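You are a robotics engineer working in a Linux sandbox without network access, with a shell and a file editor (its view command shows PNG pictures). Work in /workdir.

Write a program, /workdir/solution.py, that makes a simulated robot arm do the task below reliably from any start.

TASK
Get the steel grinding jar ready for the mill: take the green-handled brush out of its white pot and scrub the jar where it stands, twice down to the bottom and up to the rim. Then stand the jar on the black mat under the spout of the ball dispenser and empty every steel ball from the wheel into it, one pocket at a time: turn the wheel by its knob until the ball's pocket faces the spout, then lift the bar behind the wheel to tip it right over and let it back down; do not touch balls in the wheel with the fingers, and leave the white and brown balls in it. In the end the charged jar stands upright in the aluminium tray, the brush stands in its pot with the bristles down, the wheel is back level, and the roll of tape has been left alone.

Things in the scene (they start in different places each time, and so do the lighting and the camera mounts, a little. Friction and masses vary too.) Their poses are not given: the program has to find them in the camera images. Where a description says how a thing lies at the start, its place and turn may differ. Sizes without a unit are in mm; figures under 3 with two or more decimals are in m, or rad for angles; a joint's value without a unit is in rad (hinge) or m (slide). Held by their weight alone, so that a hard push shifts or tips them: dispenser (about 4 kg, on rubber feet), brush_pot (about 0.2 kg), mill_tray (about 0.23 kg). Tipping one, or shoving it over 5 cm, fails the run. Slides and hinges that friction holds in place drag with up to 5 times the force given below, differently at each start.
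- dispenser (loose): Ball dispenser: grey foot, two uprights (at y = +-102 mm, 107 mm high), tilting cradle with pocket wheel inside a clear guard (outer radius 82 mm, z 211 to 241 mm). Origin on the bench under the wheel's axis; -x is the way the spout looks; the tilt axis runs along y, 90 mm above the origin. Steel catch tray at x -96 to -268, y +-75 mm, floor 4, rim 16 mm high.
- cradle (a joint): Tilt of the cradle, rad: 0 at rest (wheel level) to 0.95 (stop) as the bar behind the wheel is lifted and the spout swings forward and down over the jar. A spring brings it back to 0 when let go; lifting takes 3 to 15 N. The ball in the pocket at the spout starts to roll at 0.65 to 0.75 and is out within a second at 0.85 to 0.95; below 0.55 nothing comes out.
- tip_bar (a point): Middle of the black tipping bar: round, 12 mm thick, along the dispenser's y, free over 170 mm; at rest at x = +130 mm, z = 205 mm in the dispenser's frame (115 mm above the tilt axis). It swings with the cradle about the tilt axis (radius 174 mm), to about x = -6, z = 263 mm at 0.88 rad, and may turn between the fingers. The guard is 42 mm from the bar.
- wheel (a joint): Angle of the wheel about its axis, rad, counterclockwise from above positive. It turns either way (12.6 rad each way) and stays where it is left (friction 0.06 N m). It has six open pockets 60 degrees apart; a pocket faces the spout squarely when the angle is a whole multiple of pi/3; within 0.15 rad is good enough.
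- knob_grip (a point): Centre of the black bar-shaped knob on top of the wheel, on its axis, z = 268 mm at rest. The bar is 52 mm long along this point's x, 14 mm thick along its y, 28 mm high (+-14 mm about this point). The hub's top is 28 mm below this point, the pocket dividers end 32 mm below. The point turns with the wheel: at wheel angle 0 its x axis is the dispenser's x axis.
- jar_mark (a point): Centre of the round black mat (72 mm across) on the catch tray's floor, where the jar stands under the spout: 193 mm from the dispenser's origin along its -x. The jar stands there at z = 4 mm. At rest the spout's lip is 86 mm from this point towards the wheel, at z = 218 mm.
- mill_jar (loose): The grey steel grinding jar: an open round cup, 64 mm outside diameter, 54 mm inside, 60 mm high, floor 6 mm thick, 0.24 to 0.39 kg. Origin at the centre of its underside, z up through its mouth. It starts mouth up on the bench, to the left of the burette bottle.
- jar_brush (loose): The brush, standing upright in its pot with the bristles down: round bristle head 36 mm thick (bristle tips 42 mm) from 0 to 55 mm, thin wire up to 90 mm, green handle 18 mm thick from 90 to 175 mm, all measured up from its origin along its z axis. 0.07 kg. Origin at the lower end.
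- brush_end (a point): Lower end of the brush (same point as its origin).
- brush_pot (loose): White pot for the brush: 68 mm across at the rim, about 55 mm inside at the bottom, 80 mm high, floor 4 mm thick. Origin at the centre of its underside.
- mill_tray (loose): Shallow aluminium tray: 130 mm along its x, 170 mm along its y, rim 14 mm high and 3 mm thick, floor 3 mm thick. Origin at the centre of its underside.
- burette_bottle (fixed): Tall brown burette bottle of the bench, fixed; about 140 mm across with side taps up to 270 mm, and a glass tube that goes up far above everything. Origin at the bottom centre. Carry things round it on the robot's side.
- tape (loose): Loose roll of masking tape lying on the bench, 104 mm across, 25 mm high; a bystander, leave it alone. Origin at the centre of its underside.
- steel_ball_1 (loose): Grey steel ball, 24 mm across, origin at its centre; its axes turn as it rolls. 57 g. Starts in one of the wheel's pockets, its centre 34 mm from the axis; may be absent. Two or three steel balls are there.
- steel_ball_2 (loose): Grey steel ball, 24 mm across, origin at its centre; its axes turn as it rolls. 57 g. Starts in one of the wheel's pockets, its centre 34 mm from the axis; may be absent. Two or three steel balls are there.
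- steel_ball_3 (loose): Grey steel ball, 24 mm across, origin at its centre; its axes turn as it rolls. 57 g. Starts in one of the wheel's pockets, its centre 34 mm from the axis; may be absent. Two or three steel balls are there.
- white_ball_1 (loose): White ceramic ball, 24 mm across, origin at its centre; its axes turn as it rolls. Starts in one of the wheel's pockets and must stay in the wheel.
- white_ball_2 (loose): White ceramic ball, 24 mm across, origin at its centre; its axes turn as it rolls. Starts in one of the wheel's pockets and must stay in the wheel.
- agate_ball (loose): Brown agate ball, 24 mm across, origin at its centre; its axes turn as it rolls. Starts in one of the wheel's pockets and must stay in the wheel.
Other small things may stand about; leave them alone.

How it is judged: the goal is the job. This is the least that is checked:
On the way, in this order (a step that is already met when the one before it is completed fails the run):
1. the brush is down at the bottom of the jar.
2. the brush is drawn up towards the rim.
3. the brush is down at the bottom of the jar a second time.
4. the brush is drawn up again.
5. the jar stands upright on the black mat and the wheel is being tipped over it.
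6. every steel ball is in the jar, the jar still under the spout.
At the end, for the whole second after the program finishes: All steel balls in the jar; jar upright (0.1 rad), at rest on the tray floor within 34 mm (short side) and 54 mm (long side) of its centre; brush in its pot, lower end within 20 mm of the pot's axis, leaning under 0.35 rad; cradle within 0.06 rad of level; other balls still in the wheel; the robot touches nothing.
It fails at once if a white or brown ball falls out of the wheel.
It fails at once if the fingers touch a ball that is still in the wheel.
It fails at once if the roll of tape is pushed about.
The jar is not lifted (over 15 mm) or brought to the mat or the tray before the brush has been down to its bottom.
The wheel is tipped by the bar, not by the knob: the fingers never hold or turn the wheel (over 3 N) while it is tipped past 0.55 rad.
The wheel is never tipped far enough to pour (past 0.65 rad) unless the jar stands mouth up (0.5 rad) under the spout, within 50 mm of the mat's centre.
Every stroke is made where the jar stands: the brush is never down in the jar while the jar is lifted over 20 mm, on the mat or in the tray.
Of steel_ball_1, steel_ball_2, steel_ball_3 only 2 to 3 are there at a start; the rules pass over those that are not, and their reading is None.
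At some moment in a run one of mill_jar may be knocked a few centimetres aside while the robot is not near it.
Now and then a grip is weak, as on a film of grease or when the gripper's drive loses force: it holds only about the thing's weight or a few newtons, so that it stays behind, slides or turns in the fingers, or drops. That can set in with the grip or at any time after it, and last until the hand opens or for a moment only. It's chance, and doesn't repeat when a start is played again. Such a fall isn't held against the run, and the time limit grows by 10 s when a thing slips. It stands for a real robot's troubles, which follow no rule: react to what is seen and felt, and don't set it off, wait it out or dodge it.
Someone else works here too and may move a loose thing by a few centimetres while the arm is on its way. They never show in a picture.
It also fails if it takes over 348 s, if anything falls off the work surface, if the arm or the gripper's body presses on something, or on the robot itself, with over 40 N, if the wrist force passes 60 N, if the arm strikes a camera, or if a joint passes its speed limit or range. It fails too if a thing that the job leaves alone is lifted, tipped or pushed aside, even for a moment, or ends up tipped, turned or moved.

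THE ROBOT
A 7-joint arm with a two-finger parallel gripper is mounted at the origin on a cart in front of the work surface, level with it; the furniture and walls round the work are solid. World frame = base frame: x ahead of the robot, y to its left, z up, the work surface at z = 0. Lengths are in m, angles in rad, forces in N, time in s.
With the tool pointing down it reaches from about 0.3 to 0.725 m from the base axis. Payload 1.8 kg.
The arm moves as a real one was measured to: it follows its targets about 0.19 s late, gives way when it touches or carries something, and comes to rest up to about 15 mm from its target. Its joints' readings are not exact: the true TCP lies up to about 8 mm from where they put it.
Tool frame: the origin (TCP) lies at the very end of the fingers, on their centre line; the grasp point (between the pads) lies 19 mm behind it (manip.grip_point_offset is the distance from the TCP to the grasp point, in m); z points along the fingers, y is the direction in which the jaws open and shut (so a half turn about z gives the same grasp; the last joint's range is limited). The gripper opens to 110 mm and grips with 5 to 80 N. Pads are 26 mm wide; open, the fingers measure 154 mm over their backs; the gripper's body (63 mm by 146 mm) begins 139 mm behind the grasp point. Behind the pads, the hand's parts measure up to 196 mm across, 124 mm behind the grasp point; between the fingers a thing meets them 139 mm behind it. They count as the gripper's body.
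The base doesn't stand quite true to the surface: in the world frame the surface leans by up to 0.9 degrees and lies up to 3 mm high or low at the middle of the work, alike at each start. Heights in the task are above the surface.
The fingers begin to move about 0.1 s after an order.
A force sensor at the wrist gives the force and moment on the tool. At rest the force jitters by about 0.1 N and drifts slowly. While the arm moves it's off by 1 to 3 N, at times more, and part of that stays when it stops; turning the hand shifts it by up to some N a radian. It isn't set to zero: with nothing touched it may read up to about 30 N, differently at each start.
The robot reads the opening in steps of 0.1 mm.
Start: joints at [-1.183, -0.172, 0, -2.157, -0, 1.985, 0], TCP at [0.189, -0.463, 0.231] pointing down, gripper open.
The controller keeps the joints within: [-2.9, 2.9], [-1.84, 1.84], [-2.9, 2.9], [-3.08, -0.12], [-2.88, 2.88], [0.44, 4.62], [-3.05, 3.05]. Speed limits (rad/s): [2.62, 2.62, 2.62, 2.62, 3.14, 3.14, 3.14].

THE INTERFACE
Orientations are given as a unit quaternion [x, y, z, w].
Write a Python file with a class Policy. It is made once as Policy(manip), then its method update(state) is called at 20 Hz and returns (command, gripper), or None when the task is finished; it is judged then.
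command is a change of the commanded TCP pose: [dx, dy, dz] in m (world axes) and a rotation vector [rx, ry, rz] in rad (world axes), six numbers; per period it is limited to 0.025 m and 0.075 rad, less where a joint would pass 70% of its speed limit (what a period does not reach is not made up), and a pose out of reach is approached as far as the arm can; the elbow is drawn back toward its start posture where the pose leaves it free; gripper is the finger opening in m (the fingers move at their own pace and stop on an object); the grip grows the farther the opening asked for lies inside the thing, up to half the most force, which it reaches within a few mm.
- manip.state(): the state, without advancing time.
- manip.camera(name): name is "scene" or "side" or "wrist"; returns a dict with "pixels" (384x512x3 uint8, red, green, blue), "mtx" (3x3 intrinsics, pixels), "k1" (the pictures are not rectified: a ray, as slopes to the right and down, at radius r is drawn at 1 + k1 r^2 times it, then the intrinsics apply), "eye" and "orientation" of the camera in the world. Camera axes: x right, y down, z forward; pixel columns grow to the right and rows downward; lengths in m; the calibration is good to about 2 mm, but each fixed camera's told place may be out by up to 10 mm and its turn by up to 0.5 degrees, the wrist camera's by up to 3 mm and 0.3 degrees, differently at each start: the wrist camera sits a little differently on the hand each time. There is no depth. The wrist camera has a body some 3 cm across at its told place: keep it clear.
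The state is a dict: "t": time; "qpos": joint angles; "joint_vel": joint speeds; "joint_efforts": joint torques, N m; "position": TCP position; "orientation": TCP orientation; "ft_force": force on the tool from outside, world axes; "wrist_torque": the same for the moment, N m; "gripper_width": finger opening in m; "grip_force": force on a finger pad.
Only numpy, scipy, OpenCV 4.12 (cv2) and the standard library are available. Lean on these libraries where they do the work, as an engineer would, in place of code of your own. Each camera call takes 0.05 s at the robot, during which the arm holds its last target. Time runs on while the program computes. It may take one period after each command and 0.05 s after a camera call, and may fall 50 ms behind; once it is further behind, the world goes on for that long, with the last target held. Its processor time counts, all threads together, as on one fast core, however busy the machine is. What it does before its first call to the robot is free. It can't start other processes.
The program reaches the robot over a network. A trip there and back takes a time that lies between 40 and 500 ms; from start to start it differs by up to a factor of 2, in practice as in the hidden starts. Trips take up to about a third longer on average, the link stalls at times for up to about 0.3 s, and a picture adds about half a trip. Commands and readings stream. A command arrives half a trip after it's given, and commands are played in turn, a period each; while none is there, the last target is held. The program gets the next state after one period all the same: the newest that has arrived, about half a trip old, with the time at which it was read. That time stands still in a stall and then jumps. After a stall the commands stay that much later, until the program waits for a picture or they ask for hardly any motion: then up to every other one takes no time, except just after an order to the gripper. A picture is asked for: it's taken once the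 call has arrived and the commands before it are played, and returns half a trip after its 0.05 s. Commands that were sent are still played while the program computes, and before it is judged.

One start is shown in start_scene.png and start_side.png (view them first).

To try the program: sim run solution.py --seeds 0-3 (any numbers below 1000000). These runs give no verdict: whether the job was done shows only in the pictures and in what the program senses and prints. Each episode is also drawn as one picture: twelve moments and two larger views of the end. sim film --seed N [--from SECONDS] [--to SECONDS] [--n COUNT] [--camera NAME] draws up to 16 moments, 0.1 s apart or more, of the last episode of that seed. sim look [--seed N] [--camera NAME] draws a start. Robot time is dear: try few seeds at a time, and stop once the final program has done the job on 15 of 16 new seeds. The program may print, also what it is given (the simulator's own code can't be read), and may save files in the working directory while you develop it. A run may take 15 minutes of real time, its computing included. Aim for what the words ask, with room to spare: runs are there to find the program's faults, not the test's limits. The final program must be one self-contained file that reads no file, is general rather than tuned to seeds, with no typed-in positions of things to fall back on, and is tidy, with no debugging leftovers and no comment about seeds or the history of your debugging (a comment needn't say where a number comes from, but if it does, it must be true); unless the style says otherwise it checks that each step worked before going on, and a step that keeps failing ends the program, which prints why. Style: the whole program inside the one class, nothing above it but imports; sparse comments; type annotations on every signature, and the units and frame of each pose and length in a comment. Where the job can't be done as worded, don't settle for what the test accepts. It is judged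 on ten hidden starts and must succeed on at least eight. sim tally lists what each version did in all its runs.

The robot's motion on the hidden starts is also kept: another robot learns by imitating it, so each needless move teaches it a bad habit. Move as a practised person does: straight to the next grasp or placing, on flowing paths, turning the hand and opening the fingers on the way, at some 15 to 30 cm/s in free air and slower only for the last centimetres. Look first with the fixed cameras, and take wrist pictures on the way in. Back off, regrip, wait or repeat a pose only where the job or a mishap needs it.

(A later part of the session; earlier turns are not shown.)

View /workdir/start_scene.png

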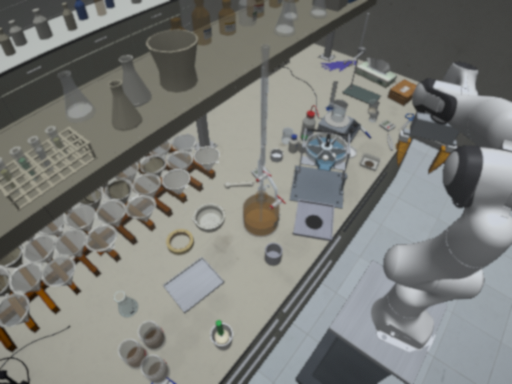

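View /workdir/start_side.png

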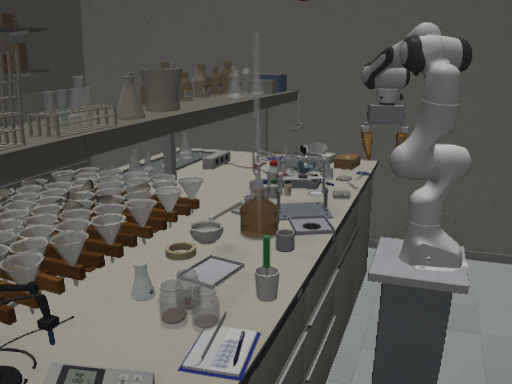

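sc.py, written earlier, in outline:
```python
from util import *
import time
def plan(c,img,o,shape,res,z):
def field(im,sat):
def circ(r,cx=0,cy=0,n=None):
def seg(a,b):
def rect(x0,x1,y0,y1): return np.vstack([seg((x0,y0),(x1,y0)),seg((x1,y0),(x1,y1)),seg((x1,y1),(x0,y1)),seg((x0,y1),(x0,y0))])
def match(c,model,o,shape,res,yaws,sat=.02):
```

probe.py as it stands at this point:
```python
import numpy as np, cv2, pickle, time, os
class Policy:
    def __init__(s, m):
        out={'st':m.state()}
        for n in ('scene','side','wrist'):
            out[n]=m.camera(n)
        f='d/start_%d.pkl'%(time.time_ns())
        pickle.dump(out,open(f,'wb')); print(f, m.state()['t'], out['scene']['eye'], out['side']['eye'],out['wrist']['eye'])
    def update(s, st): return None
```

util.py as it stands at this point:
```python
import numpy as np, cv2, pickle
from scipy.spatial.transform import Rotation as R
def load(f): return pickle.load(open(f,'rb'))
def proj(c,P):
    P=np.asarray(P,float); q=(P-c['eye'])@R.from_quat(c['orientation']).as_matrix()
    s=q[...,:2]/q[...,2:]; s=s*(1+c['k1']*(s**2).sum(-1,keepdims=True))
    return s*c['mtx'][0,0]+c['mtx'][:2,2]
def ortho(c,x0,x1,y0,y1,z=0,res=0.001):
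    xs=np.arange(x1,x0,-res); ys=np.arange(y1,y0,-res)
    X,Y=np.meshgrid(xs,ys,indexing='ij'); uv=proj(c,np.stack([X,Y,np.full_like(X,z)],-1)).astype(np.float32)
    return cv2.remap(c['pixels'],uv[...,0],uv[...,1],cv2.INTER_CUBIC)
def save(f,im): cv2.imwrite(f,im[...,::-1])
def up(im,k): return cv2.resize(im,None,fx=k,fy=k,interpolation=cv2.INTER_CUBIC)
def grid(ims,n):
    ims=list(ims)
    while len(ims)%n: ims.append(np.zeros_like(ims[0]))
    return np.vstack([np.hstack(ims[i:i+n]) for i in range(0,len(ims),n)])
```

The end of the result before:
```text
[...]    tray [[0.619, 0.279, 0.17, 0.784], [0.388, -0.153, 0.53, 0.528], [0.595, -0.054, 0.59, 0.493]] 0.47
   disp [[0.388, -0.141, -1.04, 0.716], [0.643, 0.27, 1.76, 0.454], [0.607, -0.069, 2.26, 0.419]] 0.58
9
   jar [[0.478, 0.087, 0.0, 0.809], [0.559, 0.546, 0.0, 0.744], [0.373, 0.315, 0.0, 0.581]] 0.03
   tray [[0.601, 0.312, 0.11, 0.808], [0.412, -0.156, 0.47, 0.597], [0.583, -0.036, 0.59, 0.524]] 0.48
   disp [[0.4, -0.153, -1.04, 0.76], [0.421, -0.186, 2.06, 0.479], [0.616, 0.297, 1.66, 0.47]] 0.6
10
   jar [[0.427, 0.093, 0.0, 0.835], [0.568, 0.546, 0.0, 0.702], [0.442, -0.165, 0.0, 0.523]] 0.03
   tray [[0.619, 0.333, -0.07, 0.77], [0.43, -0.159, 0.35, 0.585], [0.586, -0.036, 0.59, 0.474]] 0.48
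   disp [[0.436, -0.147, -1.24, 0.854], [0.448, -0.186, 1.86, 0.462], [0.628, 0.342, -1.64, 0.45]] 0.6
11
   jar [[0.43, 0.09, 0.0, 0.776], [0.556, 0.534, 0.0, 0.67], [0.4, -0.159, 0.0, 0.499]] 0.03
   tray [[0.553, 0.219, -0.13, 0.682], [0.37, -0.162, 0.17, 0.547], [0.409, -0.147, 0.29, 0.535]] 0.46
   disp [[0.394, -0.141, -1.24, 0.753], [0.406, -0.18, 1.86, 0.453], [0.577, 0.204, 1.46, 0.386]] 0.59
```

```bash
cd /workdir; cat > probe.py <<'E'
import numpy as np, cv2, pickle, time, sys
sys.path.insert(0,'/workdir')
from sc import *
def rot(yaw): return R.from_euler('z',yaw)*R.from_euler('x',np.pi)
class Policy:
    def __init__(s, m):
        s.m=m; s.st=m.state(); s.p=s.st['position'].copy(); s.r=R.from_quat(s.st['orientation']); s.yaw=-1.183; s.g=.11; s.log=[]; s.pics=[]; s.gen=s.run()
    def update(s, st):
        s.st=st; c=next(s.gen,None)
        s.log.append((st,s.p.copy(),s.r.as_quat(),s.g))
        if c is None: pickle.dump((s.log,s.pics),open('d/fly_%d.pkl'%(s.key),'wb'))
        return c
    def go(s,p,yaw,hold=25,pic=True):
        p=np.array(p);p0=s.p.copy();y0=s.yaw
        n=int(max(np.linalg.norm(p-p0)/.2,abs(yaw-y0)/.75,.6)*20)
        for i in range(1,n+1):
            u=i/n;u=u*u*(3-2*u); q=p0+(p-p0)*u; s.yaw=y0+(yaw-y0)*u; r=rot(s.yaw)
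            c=np.r_[q-s.p,(r*s.r.inv()).as_rotvec()]; s.p=q;s.r=r; yield c,s.g
        if pic: s.pics.append(s.m.camera('wrist'))
        for i in range(hold): yield np.zeros(6),s.g
        if pic: s.pics.append(s.m.camera('wrist'))
    def run(s):
        c=s.m.camera('scene'); s.key=int(c['eye'][0]*1e4)
        o=(.3,-.4);res=.003;shape=(250,90); yaws=np.arange(-2,-.7,.05)
        x,y,a,_=peaks(match(c,[(.008,np.vstack([circ(.036),rect(-.075,.097,-.075,.075)]))],o,shape,res,yaws),o,res,yaws)[0]
        jx,jy,_,_=peaks(match(c,[(.06,circ(.031)),(0.0,circ(.032))],o,shape,res,[0]),o,res,[0])[0]
        e=np.array([np.cos(a),np.sin(a),0]);n=np.array([-e[1],e[0],0]);M=np.array([x,y,0]);O=M+.193*e;Z=np.array([0,0,1.])
        print(s.key,O,a,jx,jy)
        yield from s.go([.22,-.44,.34],-1.183,0,False)
        yield from s.go(O+.33*Z-.04*n,a+np.pi/2)
        s.g=.045
        yield from s.go(O+.30*Z,a+np.pi/2)
        yield from s.go(O+.28*Z+.13*e-.03*n,a+np.pi/2)
        yield from s.go(O+.33*Z+.05*e-.03*n,a+np.pi/2)
        s.g=.11
        yield from s.go(M+.33*Z-.03*n,a+np.pi)
        yield from s.go(M+.13*Z-.02*e,a+np.pi)
        yield from s.go([.35,.03,.24],1.57,0,False)
        yield from s.go([jx,jy-.02,.22],1.57)
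        yield from s.go([jx-.01,jy-.02,.12],1.57)
        yield from s.go([jx,jy,.24],1.57,0,False)
        yield from s.go([.4,.35,.24],1.2)
        yield from s.go([.56,.32,.14],1.0)
E
sim run probe.py --seeds 2-3; ls d pics
```

```text
seed 2: ran (30.5 s, 0.07 s of it while the program computed)
  peaks (forces smoothed over 0.04 s; joint_speed as a share of its limit): {'wrist_N': 2.47, 'joint_speed': 0.33}; upsets: ['mill_jar was moved 19 mm at 21.2 s']
  printed:
    998 [ 0.45985722 -0.31315403  0.        ] -1.25 0.417 0.092
seed 3: ran (31.03 s, 0.07 s of it while the program computed)
  peaks (forces smoothed over 0.04 s; joint_speed as a share of its limit): {'wrist_N': 2.56, 'joint_speed': 0.35}; upsets: ['mill_jar was moved 25 mm at 19.6 s']
  printed:
    1106 [ 0.46283808 -0.34816344  0.        ] -1.15 0.504 0.179
seed 2 drawn, picture: /workdir/pics/film_15_2.png
seed 3 drawn, picture: /workdir/pics/film_15_3.png
2 run
d:
fly_1106.pkl
fly_998.pkl
s0.pkl
s1.pkl
s10.pkl
s11.pkl
s2.pkl
s3.pkl
s4.pkl
s5.pkl
s6.pkl
s7.pkl
s8.pkl
s9.pkl

pics:
film_15_2.png
film_15_3.png
look_1.png
```

```bash
cd /workdir; python3 -c "
from util import *
for k,f in (('998','a'),('1106','b')):
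  log,pics=load(f'd/fly_{k}.pkl')
  save(f+'.png',grid([p['pixels'] for p in pics[1::2]]+[pics[0]['pixels'],pics[-2]['pixels']],4))
log,pics=load('d/fly_998.pkl')
for i,(st,p,q,g) in enumerate(log):
  if i%5==0 and i<330: print(i,round(st['t'],2),p.round(3),((st['position']-p)*1e3).round(1),((R.from_quat(st['orientation'])*R.from_quat(q).inv()).as_rotvec()*1e3).round(0),st['ft_force'].round(1),round(st['gripper_width'],4))
for a,b in zip(pics[::2],pics[1::2]): print(((a['eye']-b['eye'])*1e3).round(1))
"
```

View /workdir/a.png

View /workdir/b.png

```text
0 0.0 [ 0.19  -0.463  0.234] [-0.6 -0.5 -2.1] [-2. -1.  0.] [-0.2 -2.1 -8.5] 0.1105
5 0.55 [ 0.205 -0.452  0.286] [-15.  -11.9 -53.6] [-3. -1.  1.] [-0.6 -1.9 -8.9] 0.1101
10 0.8 [ 0.219 -0.44   0.338] [-20.4 -19.6 -77.3] [-1.  3. 12.] [-0.9 -2.7 -9.1] 0.11
15 1.05 [ 0.226 -0.437  0.34 ] [ -8.8 -11.2 -13.2] [-16.   2. -25.] [ 0.5 -2.1 -6.4] 0.11
20 1.3 [ 0.246 -0.425  0.339] [-22.2 -18.9   5.4] [ -26.   -5. -164.] [-0.8 -2.8 -8.5] 0.11
25 1.55 [ 0.277 -0.408  0.337] [-36.7 -27.7   4.1] [ -22.   -2. -281.] [-0.5 -2.2 -9.2] 0.11
30 1.8 [ 0.313 -0.387  0.335] [-43.8 -30.9   4.3] [ -22.    1. -344.] [-0.6 -2.1 -8.7] 0.11
35 2.05 [ 0.351 -0.366  0.334] [-47.9 -28.6   3.2] [ -21.    5. -362.] [-0.  -2.5 -8.3] 0.11
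40 2.29 [ 0.384 -0.347  0.332] [-49.1 -24.3   1.6] [ -18.   10. -353.] [ 0.5 -1.6 -9.2] 0.11
45 2.54 [ 0.41  -0.333  0.331] [-40.4 -18.    1.4] [ -17.   10. -281.] [-0.1 -1.6 -8. ] 0.11
50 2.8 [ 0.422 -0.326  0.33 ] [-23.2  -8.1   0.2] [ -14.    9. -155.] [-0.6 -1.5 -9.6] 0.11
55 3.22 [ 0.422 -0.326  0.33 ] [-3.4  1.1 -1.2] [-11.   7. -17.] [-0.4 -1.8 -8.5] 0.11
60 3.47 [ 0.422 -0.326  0.33 ] [-2.9  0.7 -0.9] [-11.   7. -11.] [-0.4 -1.6 -8.4] 0.11
65 3.72 [ 0.422 -0.326  0.33 ] [-2.9  0.7 -0.7] [-10.   6. -10.] [-0.5 -1.8 -8.4] 0.11
70 3.96 [ 0.422 -0.326  0.33 ] [-2.7  0.9 -0.7] [-10.   5. -10.] [-0.4 -1.6 -8.4] 0.11
75 4.22 [ 0.422 -0.326  0.33 ] [-2.6  1.1 -0.6] [-9.  4. -9.] [-0.4 -1.5 -8.4] 0.11
80 4.64 [ 0.432 -0.322  0.322] [-12.2  -1.9   7.2] [-8.  4. -9.] [-0.3 -1.5 -8. ] 0.11
85 4.89 [ 0.454 -0.315  0.305] [-31.8  -6.5  21.8] [-5.  7. -2.] [-1.1 -2.1 -7.9] 0.0484
90 5.31 [ 0.46  -0.313  0.3  ] [-7.8  3.2 -0.4] [ 4.  9. 16.] [ 0.  -0.9 -9.8] 0.045
95 5.56 [ 0.46  -0.313  0.3  ] [-4.3  3.3 -2.3] [ 5.  9. 16.] [-0.8 -1.4 -8.2] 0.045
100 5.81 [ 0.46  -0.313  0.3  ] [-3.4  2.6 -0.6] [ 3.  6. 16.] [-0.5 -1.6 -8.3] 0.045
105 6.06 [ 0.46  -0.313  0.3  ] [-3.5  2.4 -0.6] [ 3.  6. 15.] [-0.5 -1.7 -8.3] 0.045
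110 6.31 [ 0.46  -0.313  0.3  ] [-3.4  2.5 -0.6] [ 3.  6. 16.] [-0.5 -1.5 -8.4] 0.045
115 6.72 [ 0.461 -0.322  0.299] [-4.2 11.   0.7] [ 4.  6. 16.] [-0.4 -1.5 -8.5] 0.045
120 6.96 [ 0.467 -0.387  0.289] [-10.7  74.7  10.7] [ 4.  5. 12.] [-0.4 -0.  -8.3] 0.045
125 7.22 [ 0.472 -0.444  0.28 ] [-13.6  89.   16.6] [ 1. -3. -6.] [-0.2 -0.  -8.1] 0.045
130 7.62 [ 0.472 -0.446  0.28 ] [-2.3 -1.3 -5. ] [-12.  -9. -14.] [-0.4 -3.1 -9. ] 0.045
135 7.87 [ 0.472 -0.446  0.28 ] [ 2.9 -2.6 -3.8] [-13. -11.  -9.] [-0.9 -1.4 -8.4] 0.045
140 8.12 [ 0.472 -0.446  0.28 ] [ 3.6 -2.7 -1.4] [-14. -13.  -9.] [-0.3 -1.4 -8.3] 0.045
145 8.38 [ 0.472 -0.446  0.28 ] [ 3.5 -2.7 -1.4] [-14. -13.  -9.] [-0.6 -1.5 -8.5] 0.045
150 8.62 [ 0.472 -0.446  0.28 ] [ 3.6 -2.6 -1.4] [-14. -13.  -9.] [-0.4 -1.6 -8.5] 0.045
155 9.04 [ 0.466 -0.426  0.293] [ 10.3 -22.1 -14.4] [-14. -13.  -8.] [-0.3 -1.7 -8.6] 0.045
160 9.29 [ 0.451 -0.382  0.322] [ 25.  -60.5 -40.2] [ -9. -10.  -2.] [ 0.  -2.8 -9.6] 0.045
165 9.81 [ 0.447 -0.37   0.33 ] [13.  -5.9  7.5] [-11. -18.  17.] [-0.5 -0.9 -8. ] 0.045
170 10.07 [ 0.447 -0.37   0.33 ] [ 7.8 -1.8  2.4] [-3. -9. 17.] [-0.4 -1.8 -8.3] 0.045
175 10.32 [ 0.447 -0.37   0.33 ] [ 7.1 -1.2  0.9] [-1. -6. 17.] [-0.2 -1.6 -8.7] 0.045
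180 10.57 [ 0.447 -0.37   0.33 ] [ 7.1 -1.2  0.9] [-1. -6. 17.] [-0.3 -1.7 -8.6] 0.045
185 10.81 [ 0.447 -0.37   0.33 ] [ 6.9 -1.4  0.9] [-1. -6. 17.] [-0.3 -1.5 -8.5] 0.045
190 11.23 [ 0.447 -0.368  0.33 ] [ 7.3 -3.2  0.9] [-1. -6.  5.] [-0.4 -1.7 -8.5] 0.045
195 11.49 [ 0.441 -0.352  0.33 ] [ 12.7 -19.5   0.9] [  -1.   -6. -106.] [-0.4 -1.7 -8.4] 0.0806
200 11.74 [ 0.431 -0.322  0.33 ] [ 20.4 -41.6  -0.7] [   3.   -1. -248.] [-0.1 -1.7 -8.1] 0.1098
205 11.99 [ 0.419 -0.284  0.33 ] [ 25.4 -53.4   0.3] [   7.    9. -336.] [-0.5 -2.1 -7.9] 0.11
210 12.23 [ 0.405 -0.242  0.33 ] [ 26.5 -58.7   2.5] [   6.   18. -386.] [ 1.1 -2.8 -8.3] 0.11
215 12.49 [ 0.391 -0.202  0.33 ] [ 23.6 -55.9   3.6] [   2.   26. -373.] [-0.3 -2.8 -8.6] 0.11
220 12.73 [ 0.38  -0.168  0.33 ] [ 20.3 -50.3   3.6] [  -4.   28. -334.] [ 0.2 -1.7 -8. ] 0.11
225 12.99 [ 0.373 -0.146  0.33 ] [ 14.9 -35.9   3.2] [ -10.   25. -233.] [-0.9 -1.7 -8.2] 0.11
230 13.24 [ 0.371 -0.139  0.33 ] [  8.1 -16.5   2.6] [-14.  20. -98.] [-0.9 -1.1 -8.7] 0.11
235 13.66 [ 0.371 -0.139  0.33 ] [ 2.  -4.8  1.7] [-16.  18. -14.] [-0.8 -1.6 -8.5] 0.11
240 13.91 [ 0.371 -0.139  0.33 ] [ 1.6 -5.1  1.4] [-14.  18. -12.] [-0.9 -1.8 -8.6] 0.11
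245 14.15 [ 0.371 -0.139  0.33 ] [ 1.8 -4.6  1.4] [-13.  17. -11.] [-0.8 -1.7 -8.6] 0.11
250 14.41 [ 0.371 -0.139  0.33 ] [ 1.9 -4.3  1.4] [-12.  17. -10.] [-0.8 -1.8 -8.5] 0.11
255 14.66 [ 0.371 -0.139  0.329] [ 1.8 -4.2  2.9] [-11.  16.  -9.] [-0.8 -1.5 -8.4] 0.11
260 15.06 [ 0.375 -0.133  0.287] [-3.  -9.7 44.1] [-9. 17. -8.] [-1.1 -1.9 -7.8] 0.11
265 15.32 [ 0.383 -0.123  0.215] [ -7.3 -18.1  92.7] [-11.  12.   0.] [-1.8 -1.8 -5.8] 0.11
270 15.57 [ 0.39  -0.114  0.151] [ -7.1 -19.4  90.4] [-12.   5.  14.] [-1.4 -1.4 -7.4] 0.11
275 15.82 [ 0.393 -0.111  0.13 ] [ -4.6 -10.8  38. ] [-11.   9.  18.] [-1.2 -1.2 -8.5] 0.11
280 16.23 [ 0.393 -0.111  0.13 ] [-4.2 -4.5 -1.9] [-6. 21. 17.] [-0.8 -1.9 -8.5] 0.11
285 16.48 [ 0.393 -0.111  0.13 ] [-3.9 -4.4 -1.8] [-6. 20. 16.] [-1.  -1.8 -8.4] 0.11
290 16.73 [ 0.393 -0.111  0.13 ] [-3.7 -3.7 -1.8] [-6. 20. 16.] [-1.1 -1.9 -8.5] 0.11
295 16.98 [ 0.393 -0.111  0.13 ] [-3.5 -3.  -1.8] [-6. 20. 16.] [-1.1 -1.9 -8.5] 0.11
300 17.19 [ 0.392 -0.11   0.131] [-3.  -4.1 -2.8] [-5. 20. 19.] [-1.3 -1.9 -8.5] 0.11
305 17.77 [ 0.382 -0.074  0.159] [  8.  -38.6 -30.2] [-3. 19. 96.] [-1.5 -2.3 -9.1] 0.11
310 18.02 [ 0.364 -0.017  0.203] [ 27.  -76.5 -62.4] [ -3.  12. 166.] [-1.4 -4.5 -8.9] 0.11
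315 18.27 [0.351 0.025 0.236] [ 26.6 -60.5 -52.5] [ -2.  17. 150.] [-0.5 -1.5 -8.6] 0.11
320 18.52 [0.36  0.037 0.237] [  2.  -21.8  -8.3] [-13.  -1.  58.] [-0.6  1.  -8.9] 0.11
325 18.77 [0.4   0.061 0.225] [-40.5 -32.6  15. ] [-17. -16.  21.] [-1.4 -1.6 -8.1] 0.11
[-6.1 -5.8 -0.5]
[-12.6  -2.2   8.8]
[-13.   38.4   9.6]
[ 14.4 -28.7 -13.8]
[ 8.8 -5.7  0.6]
[-2.9 -3.9 21. ]
[-10.5  -4.6   1.3]
[ 3.6  0.1 31.6]
[ -8.6 -16.6   1.1]
[-25.7  -1.8  12.4]
```

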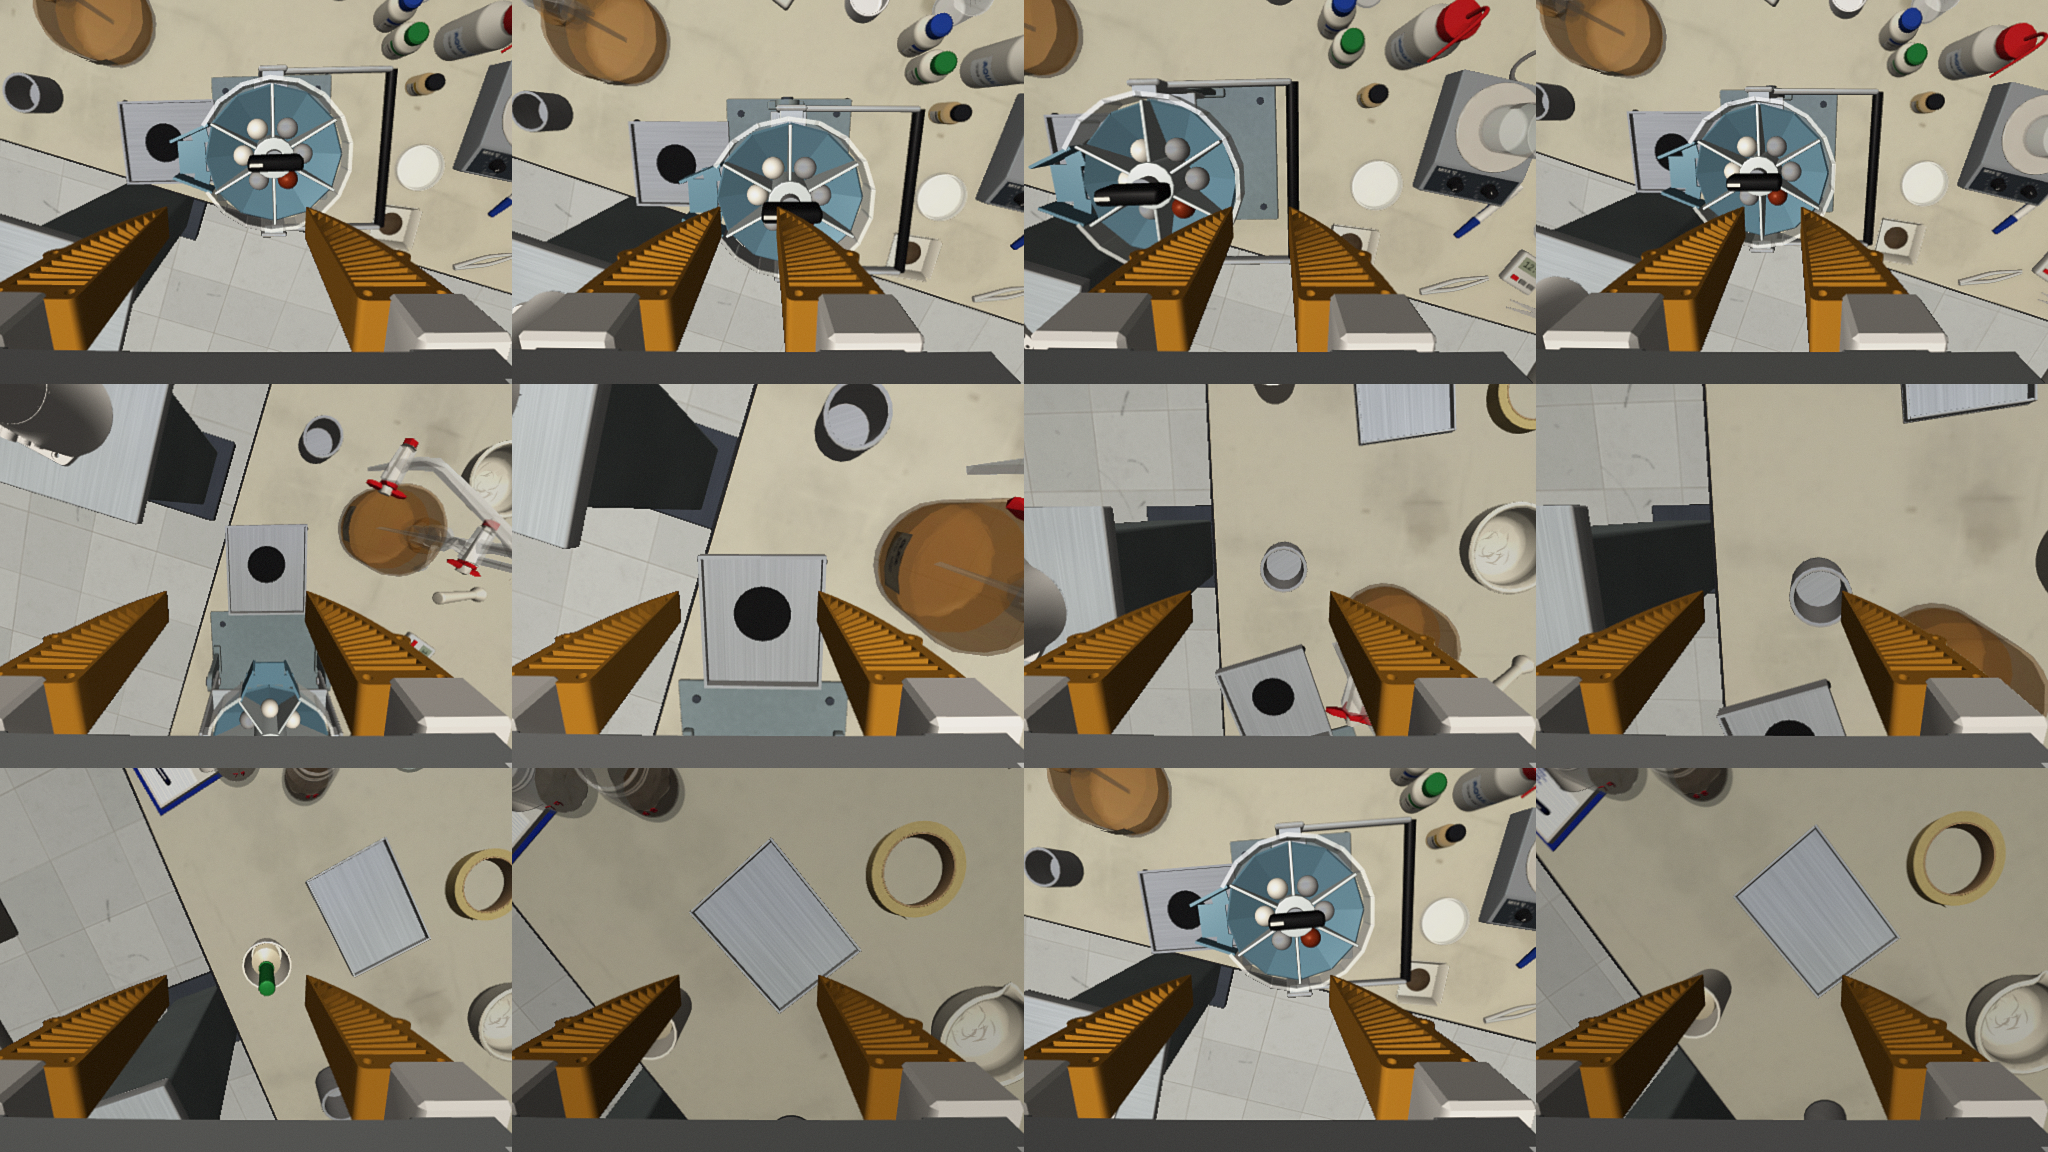

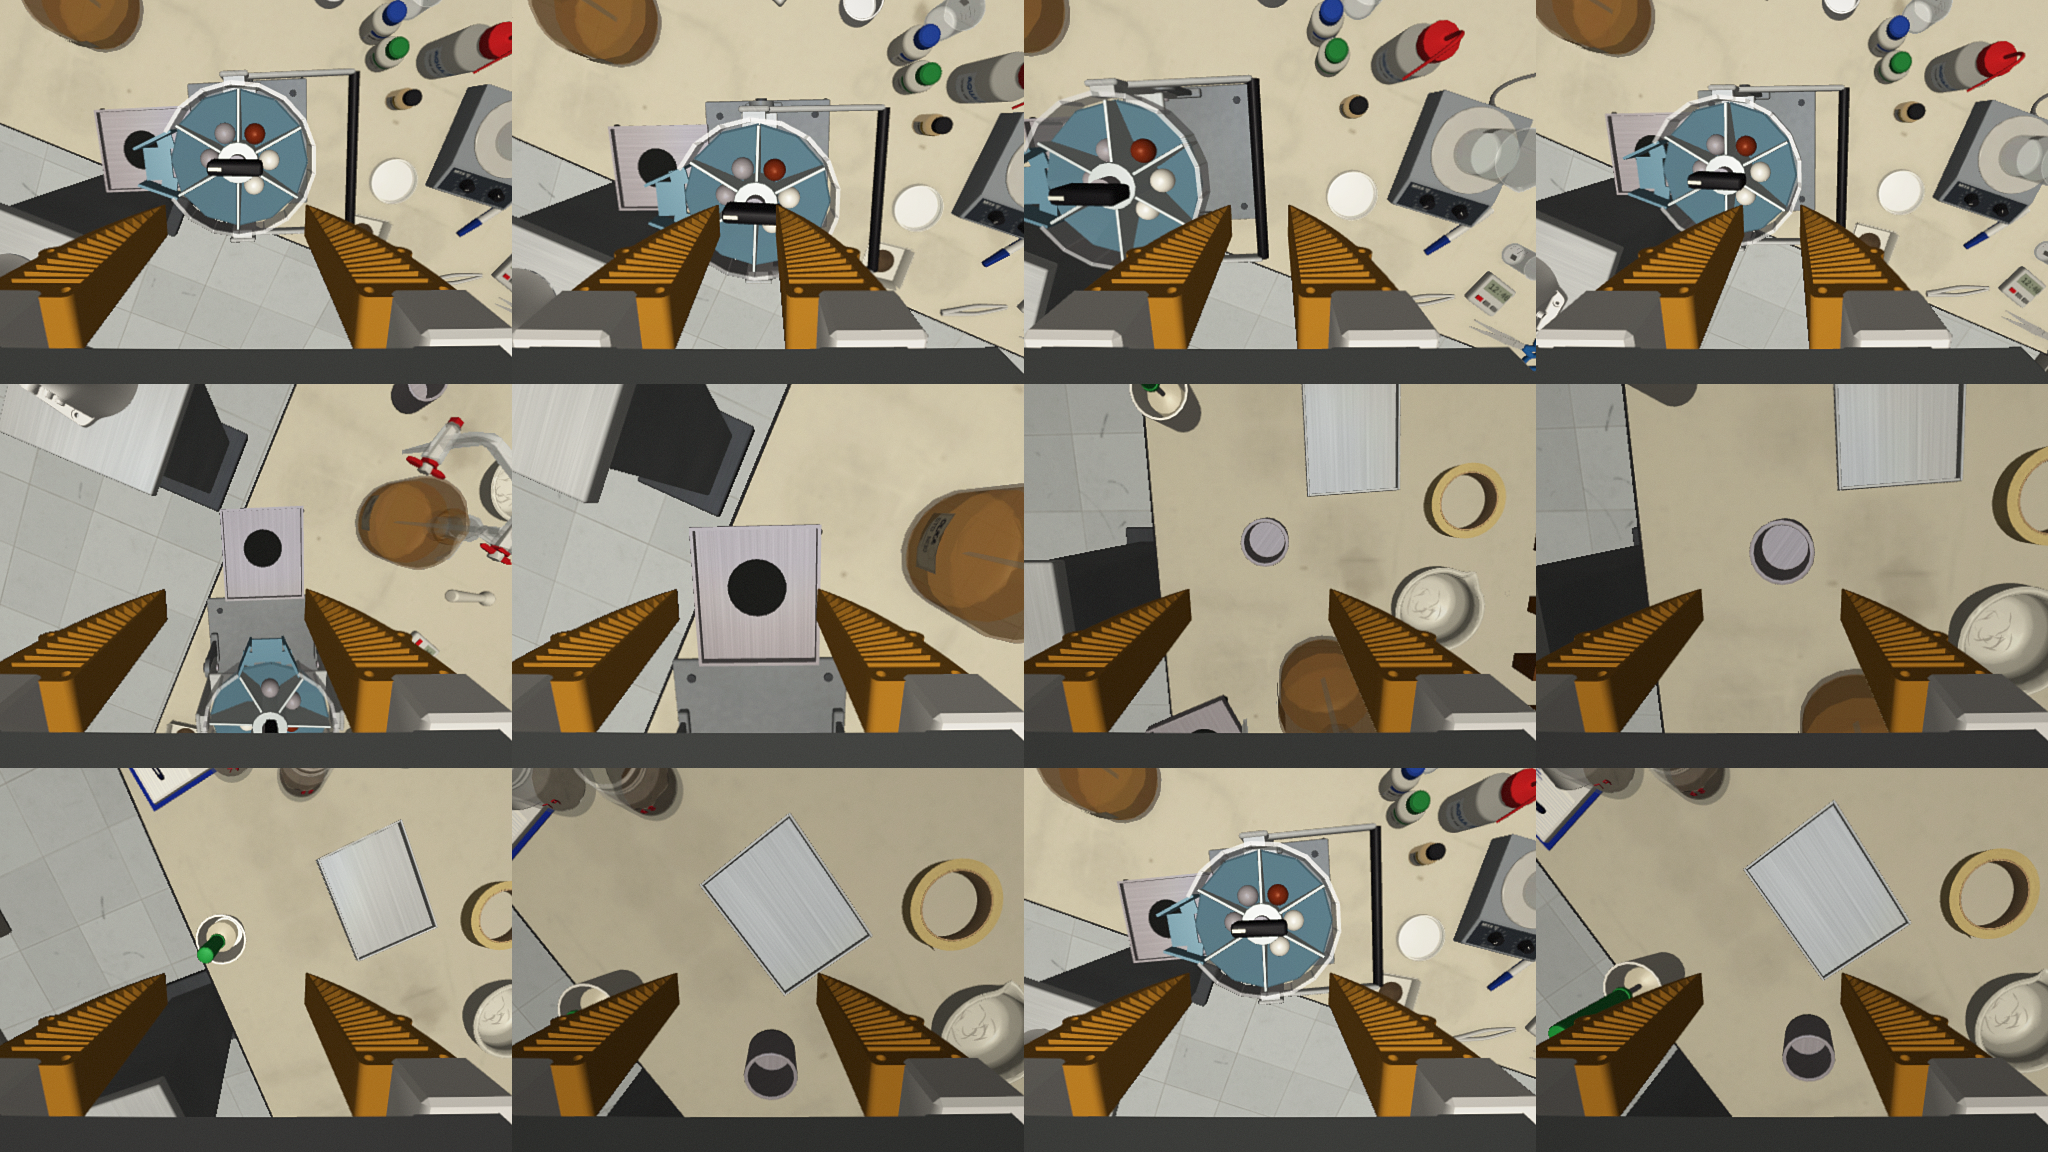

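```bash
cd /workdir; python3 -c "
from util import *
A=load('d/fly_998.pkl')[1];B=load('d/fly_1106.pkl')[1]
save('a.png',grid([up(A[1]['pixels'][50:250,150:410],3.5),up(B[1]['pixels'][50:250,120:380],3.5),up(A[9]['pixels'][30:230,252:512],3.5),up(A[13]['pixels'][160:360,150:410],3.5),up(A[17]['pixels'][130:330,130:390],3.5),up(A[15]['pixels'][130:330,130:390],3.5)],2))
def ray(c,uv):
    s=(np.array(uv)-c['mtx'][:2,2])/c['mtx'][0,0];u=s
    for i in range(9):u=s/(1+c['k1']*u@u)
    d=R.from_quat(c['orientation']).apply([*u,1]);return d/np.linalg.norm(d)
def tri(*obs):
    M=0;b=0
    for c,uv in obs:
        d=ray(c,uv);P=np.eye(3)-np.outer(d,d);M=M+P;b=b+P@c['eye']
    return np.linalg.solve(M,b).round(3)
print('nozzle',tri((A[9],(368,85)),(A[11],(455,86))))
print('tap',tri((A[9],(386,104)),(A[13],(325,331))))
print('tap',tri((A[9],(386,104)),(A[11],(510,124))))
print('tap other end',tri((A[9],(411,60)),(B[9],(455,40))))
print('upper tap',tri((A[9],(464,184)),(B[9],(497,169))))
print('mat',tri((A[9],(266,180)),(A[11],(250,230)),(A[13],(249,312))))
"
```

View /workdir/a.png

```text
nozzle [0.478 0.016 0.181]
tap [ 0.485 -0.01   0.243]
tap [0.499 0.001 0.203]
tap other end [0.488 0.036 0.245]
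upper tap [ 0.568 -0.06   0.28 ]
mat [ 0.417 -0.17  -0.004]
```

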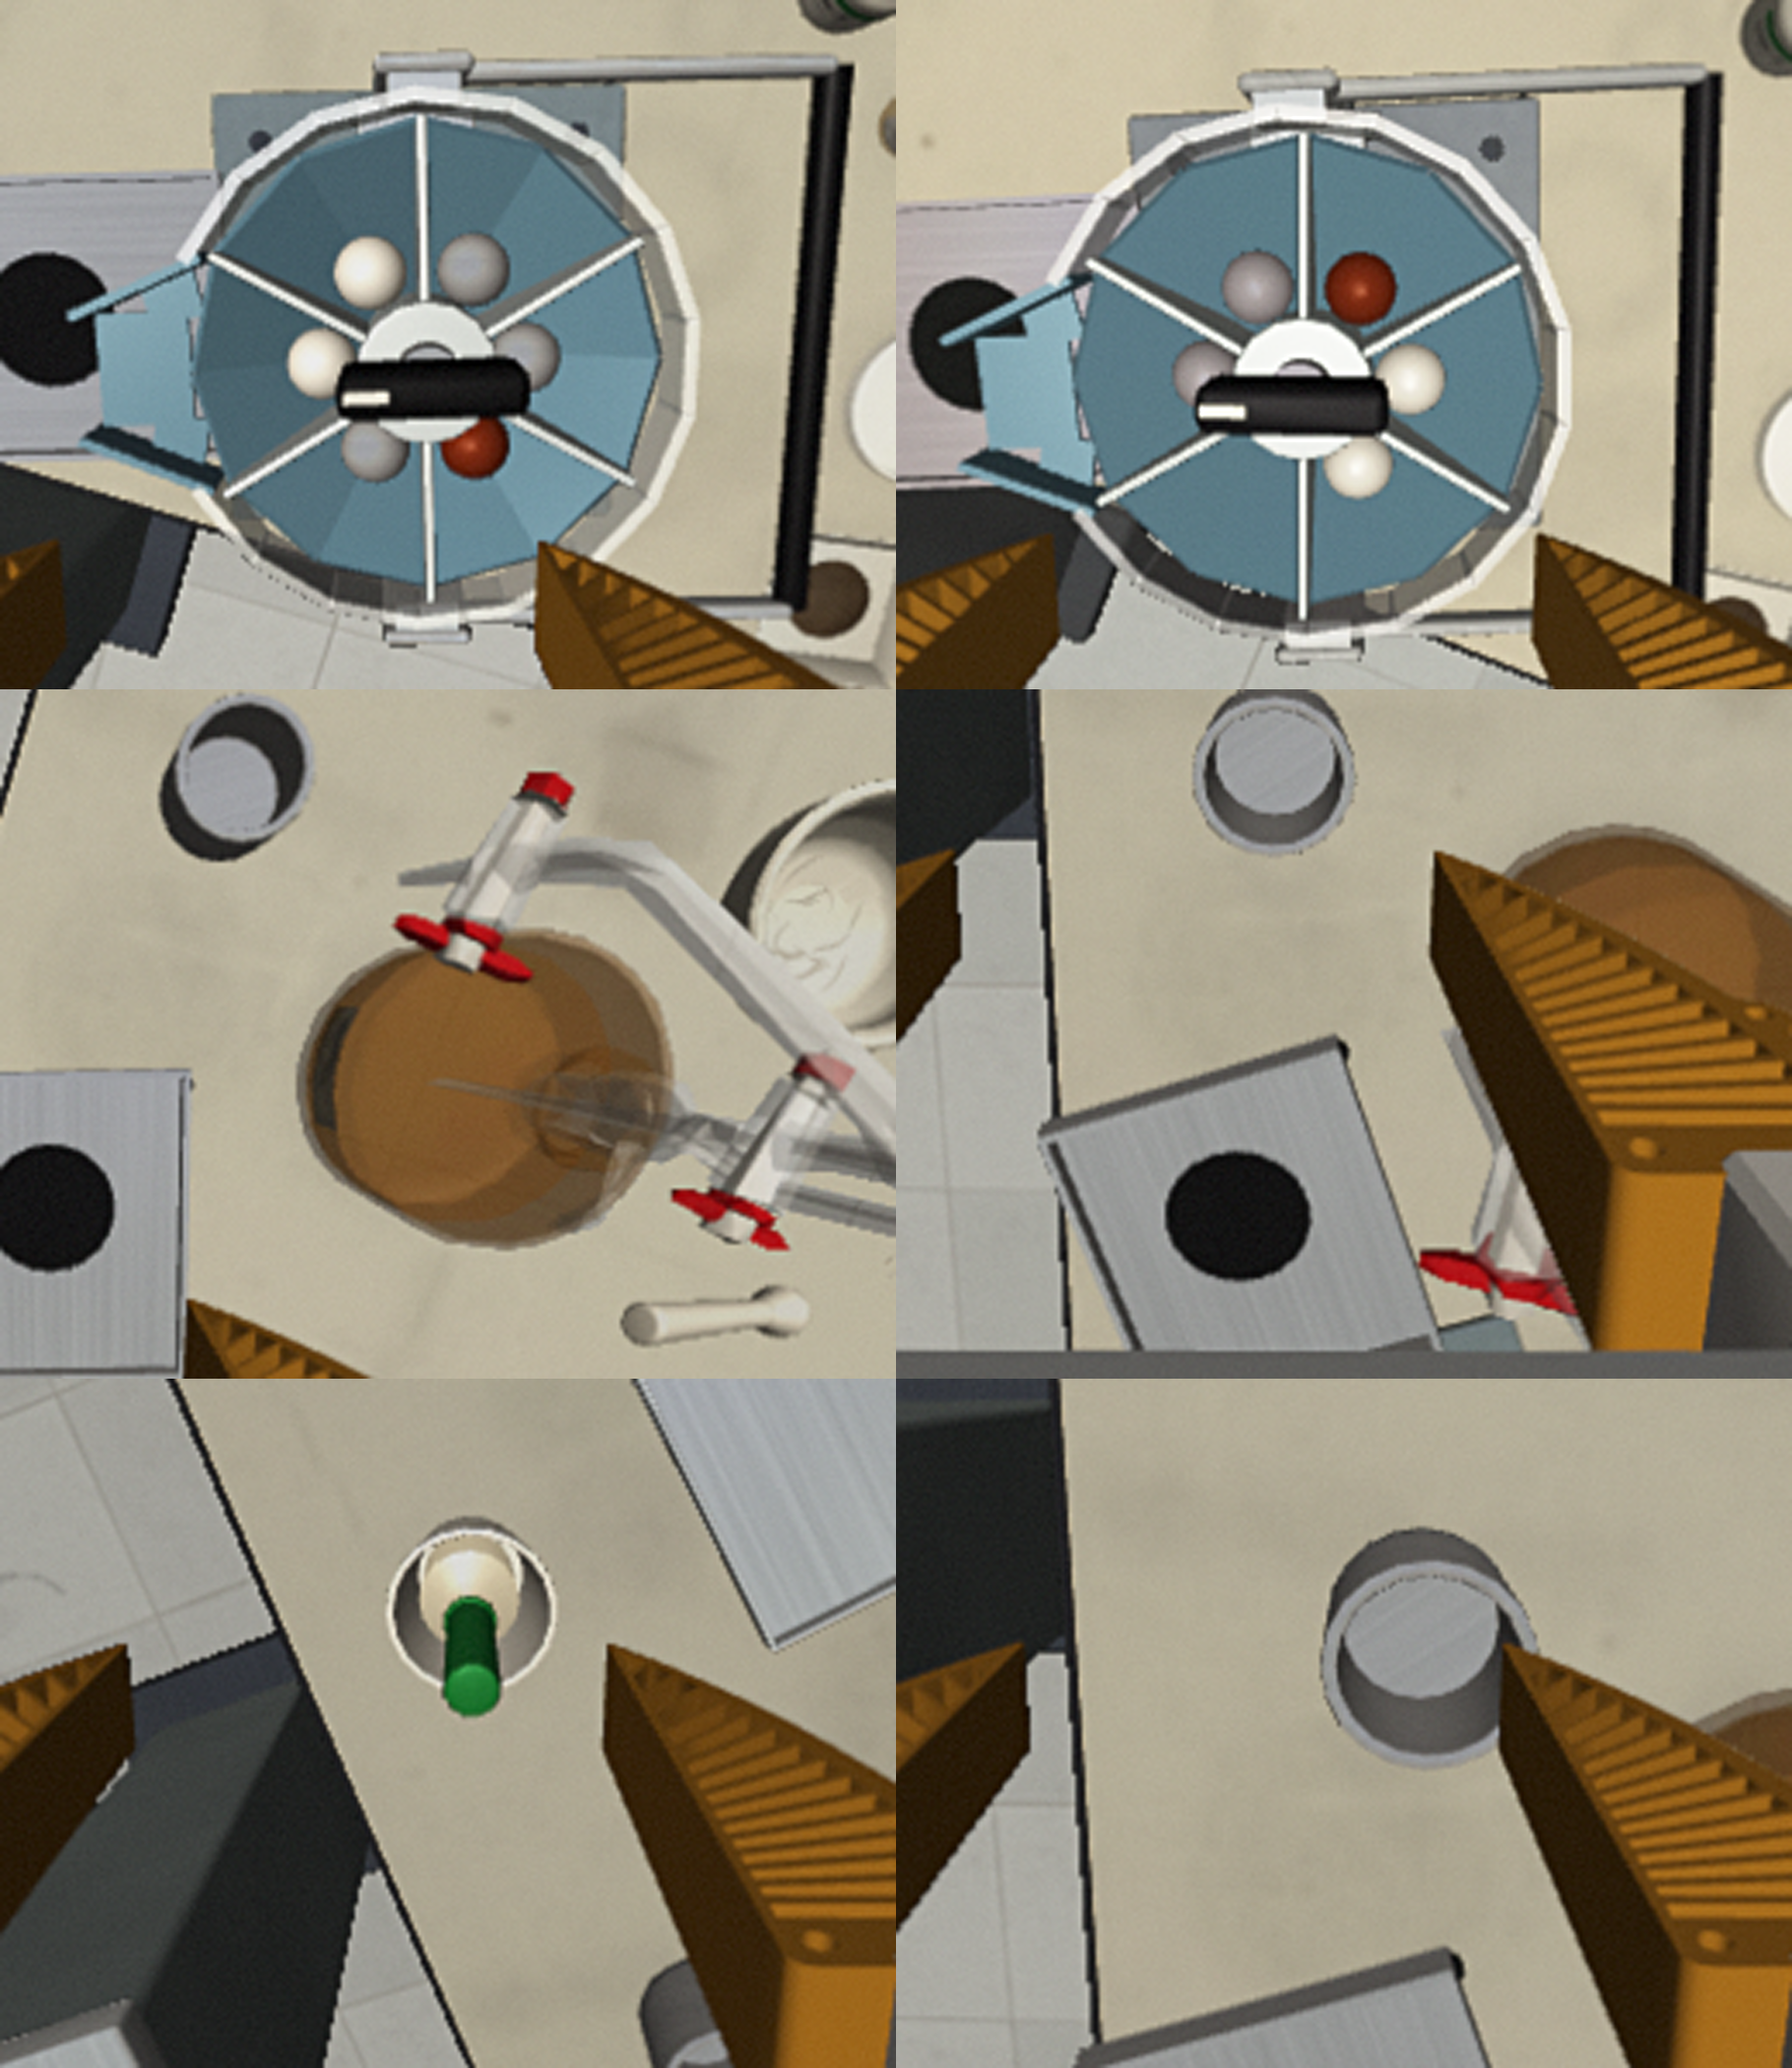

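```bash
cd /workdir; python3 -c "
from util import *
A=load('d/fly_998.pkl')[1];B=load('d/fly_1106.pkl')[1]
def ray(c,uv):
    s=(np.array(uv)-c['mtx'][:2,2])/c['mtx'][0,0];u=s
    for i in range(9):u=s/(1+c['k1']*u@u)
    d=R.from_quat(c['orientation']).apply([*u,1]);return d/np.linalg.norm(d)
def tri(*obs):
    M=0;b=0
    for c,uv in obs:
        d=ray(c,uv);P=np.eye(3)-np.outer(d,d);M=M+P;b=b+P@c['eye']
    return np.linalg.solve(M,b).round(4)
import scipy.ndimage as nd
def red(c):
    p=c['pixels'].astype(float); m=(p[...,0]>2*p[...,1])&(p[...,0]>50)&(p[...,0]<190); m[:100]=0; m[:,330:]=0
    l,n=nd.label(m); k=np.argmax(np.bincount(l.ravel())[1:])+1; return nd.center_of_mass(l==k)[::-1]
print(tri(*[(B[i],red(B[i])) for i in (1,3,5,7)]))
for i in range(8):
  d=ray(B[i],red(B[i])); print(i,(B[i]['eye']+d*(0.218-B[i]['eye'][2])/d[2]).round(4))
ims=[]
for c,x,y in ((A[1],.476,-.352),(B[1],.463,-.357)):
  im=ortho(c,x-.15,x+.15,y-.16,y+.14,0.234,1/3000)
  for k in range(0,900,30): cv2.line(im,(k,0),(k,8),(255,0,0)); cv2.line(im,(0,k),(8,k),(255,0,0))
  ims.append(im)
save('a.png',np.hstack([i[:900,:900] for i in ims]))
"
```

View /workdir/a.png

```text
[ 0.4921 -0.3547  0.2141]
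0 [ 0.4924 -0.3543  0.218 ]
1 [ 0.4927 -0.3543  0.218 ]
2 [ 0.4936 -0.3541  0.218 ]
3 [ 0.494  -0.3539  0.218 ]
4 [ 0.4919 -0.3557  0.218 ]
5 [ 0.4917 -0.3563  0.218 ]
6 [ 0.4919 -0.3559  0.218 ]
7 [ 0.4923 -0.3555  0.218 ]
```

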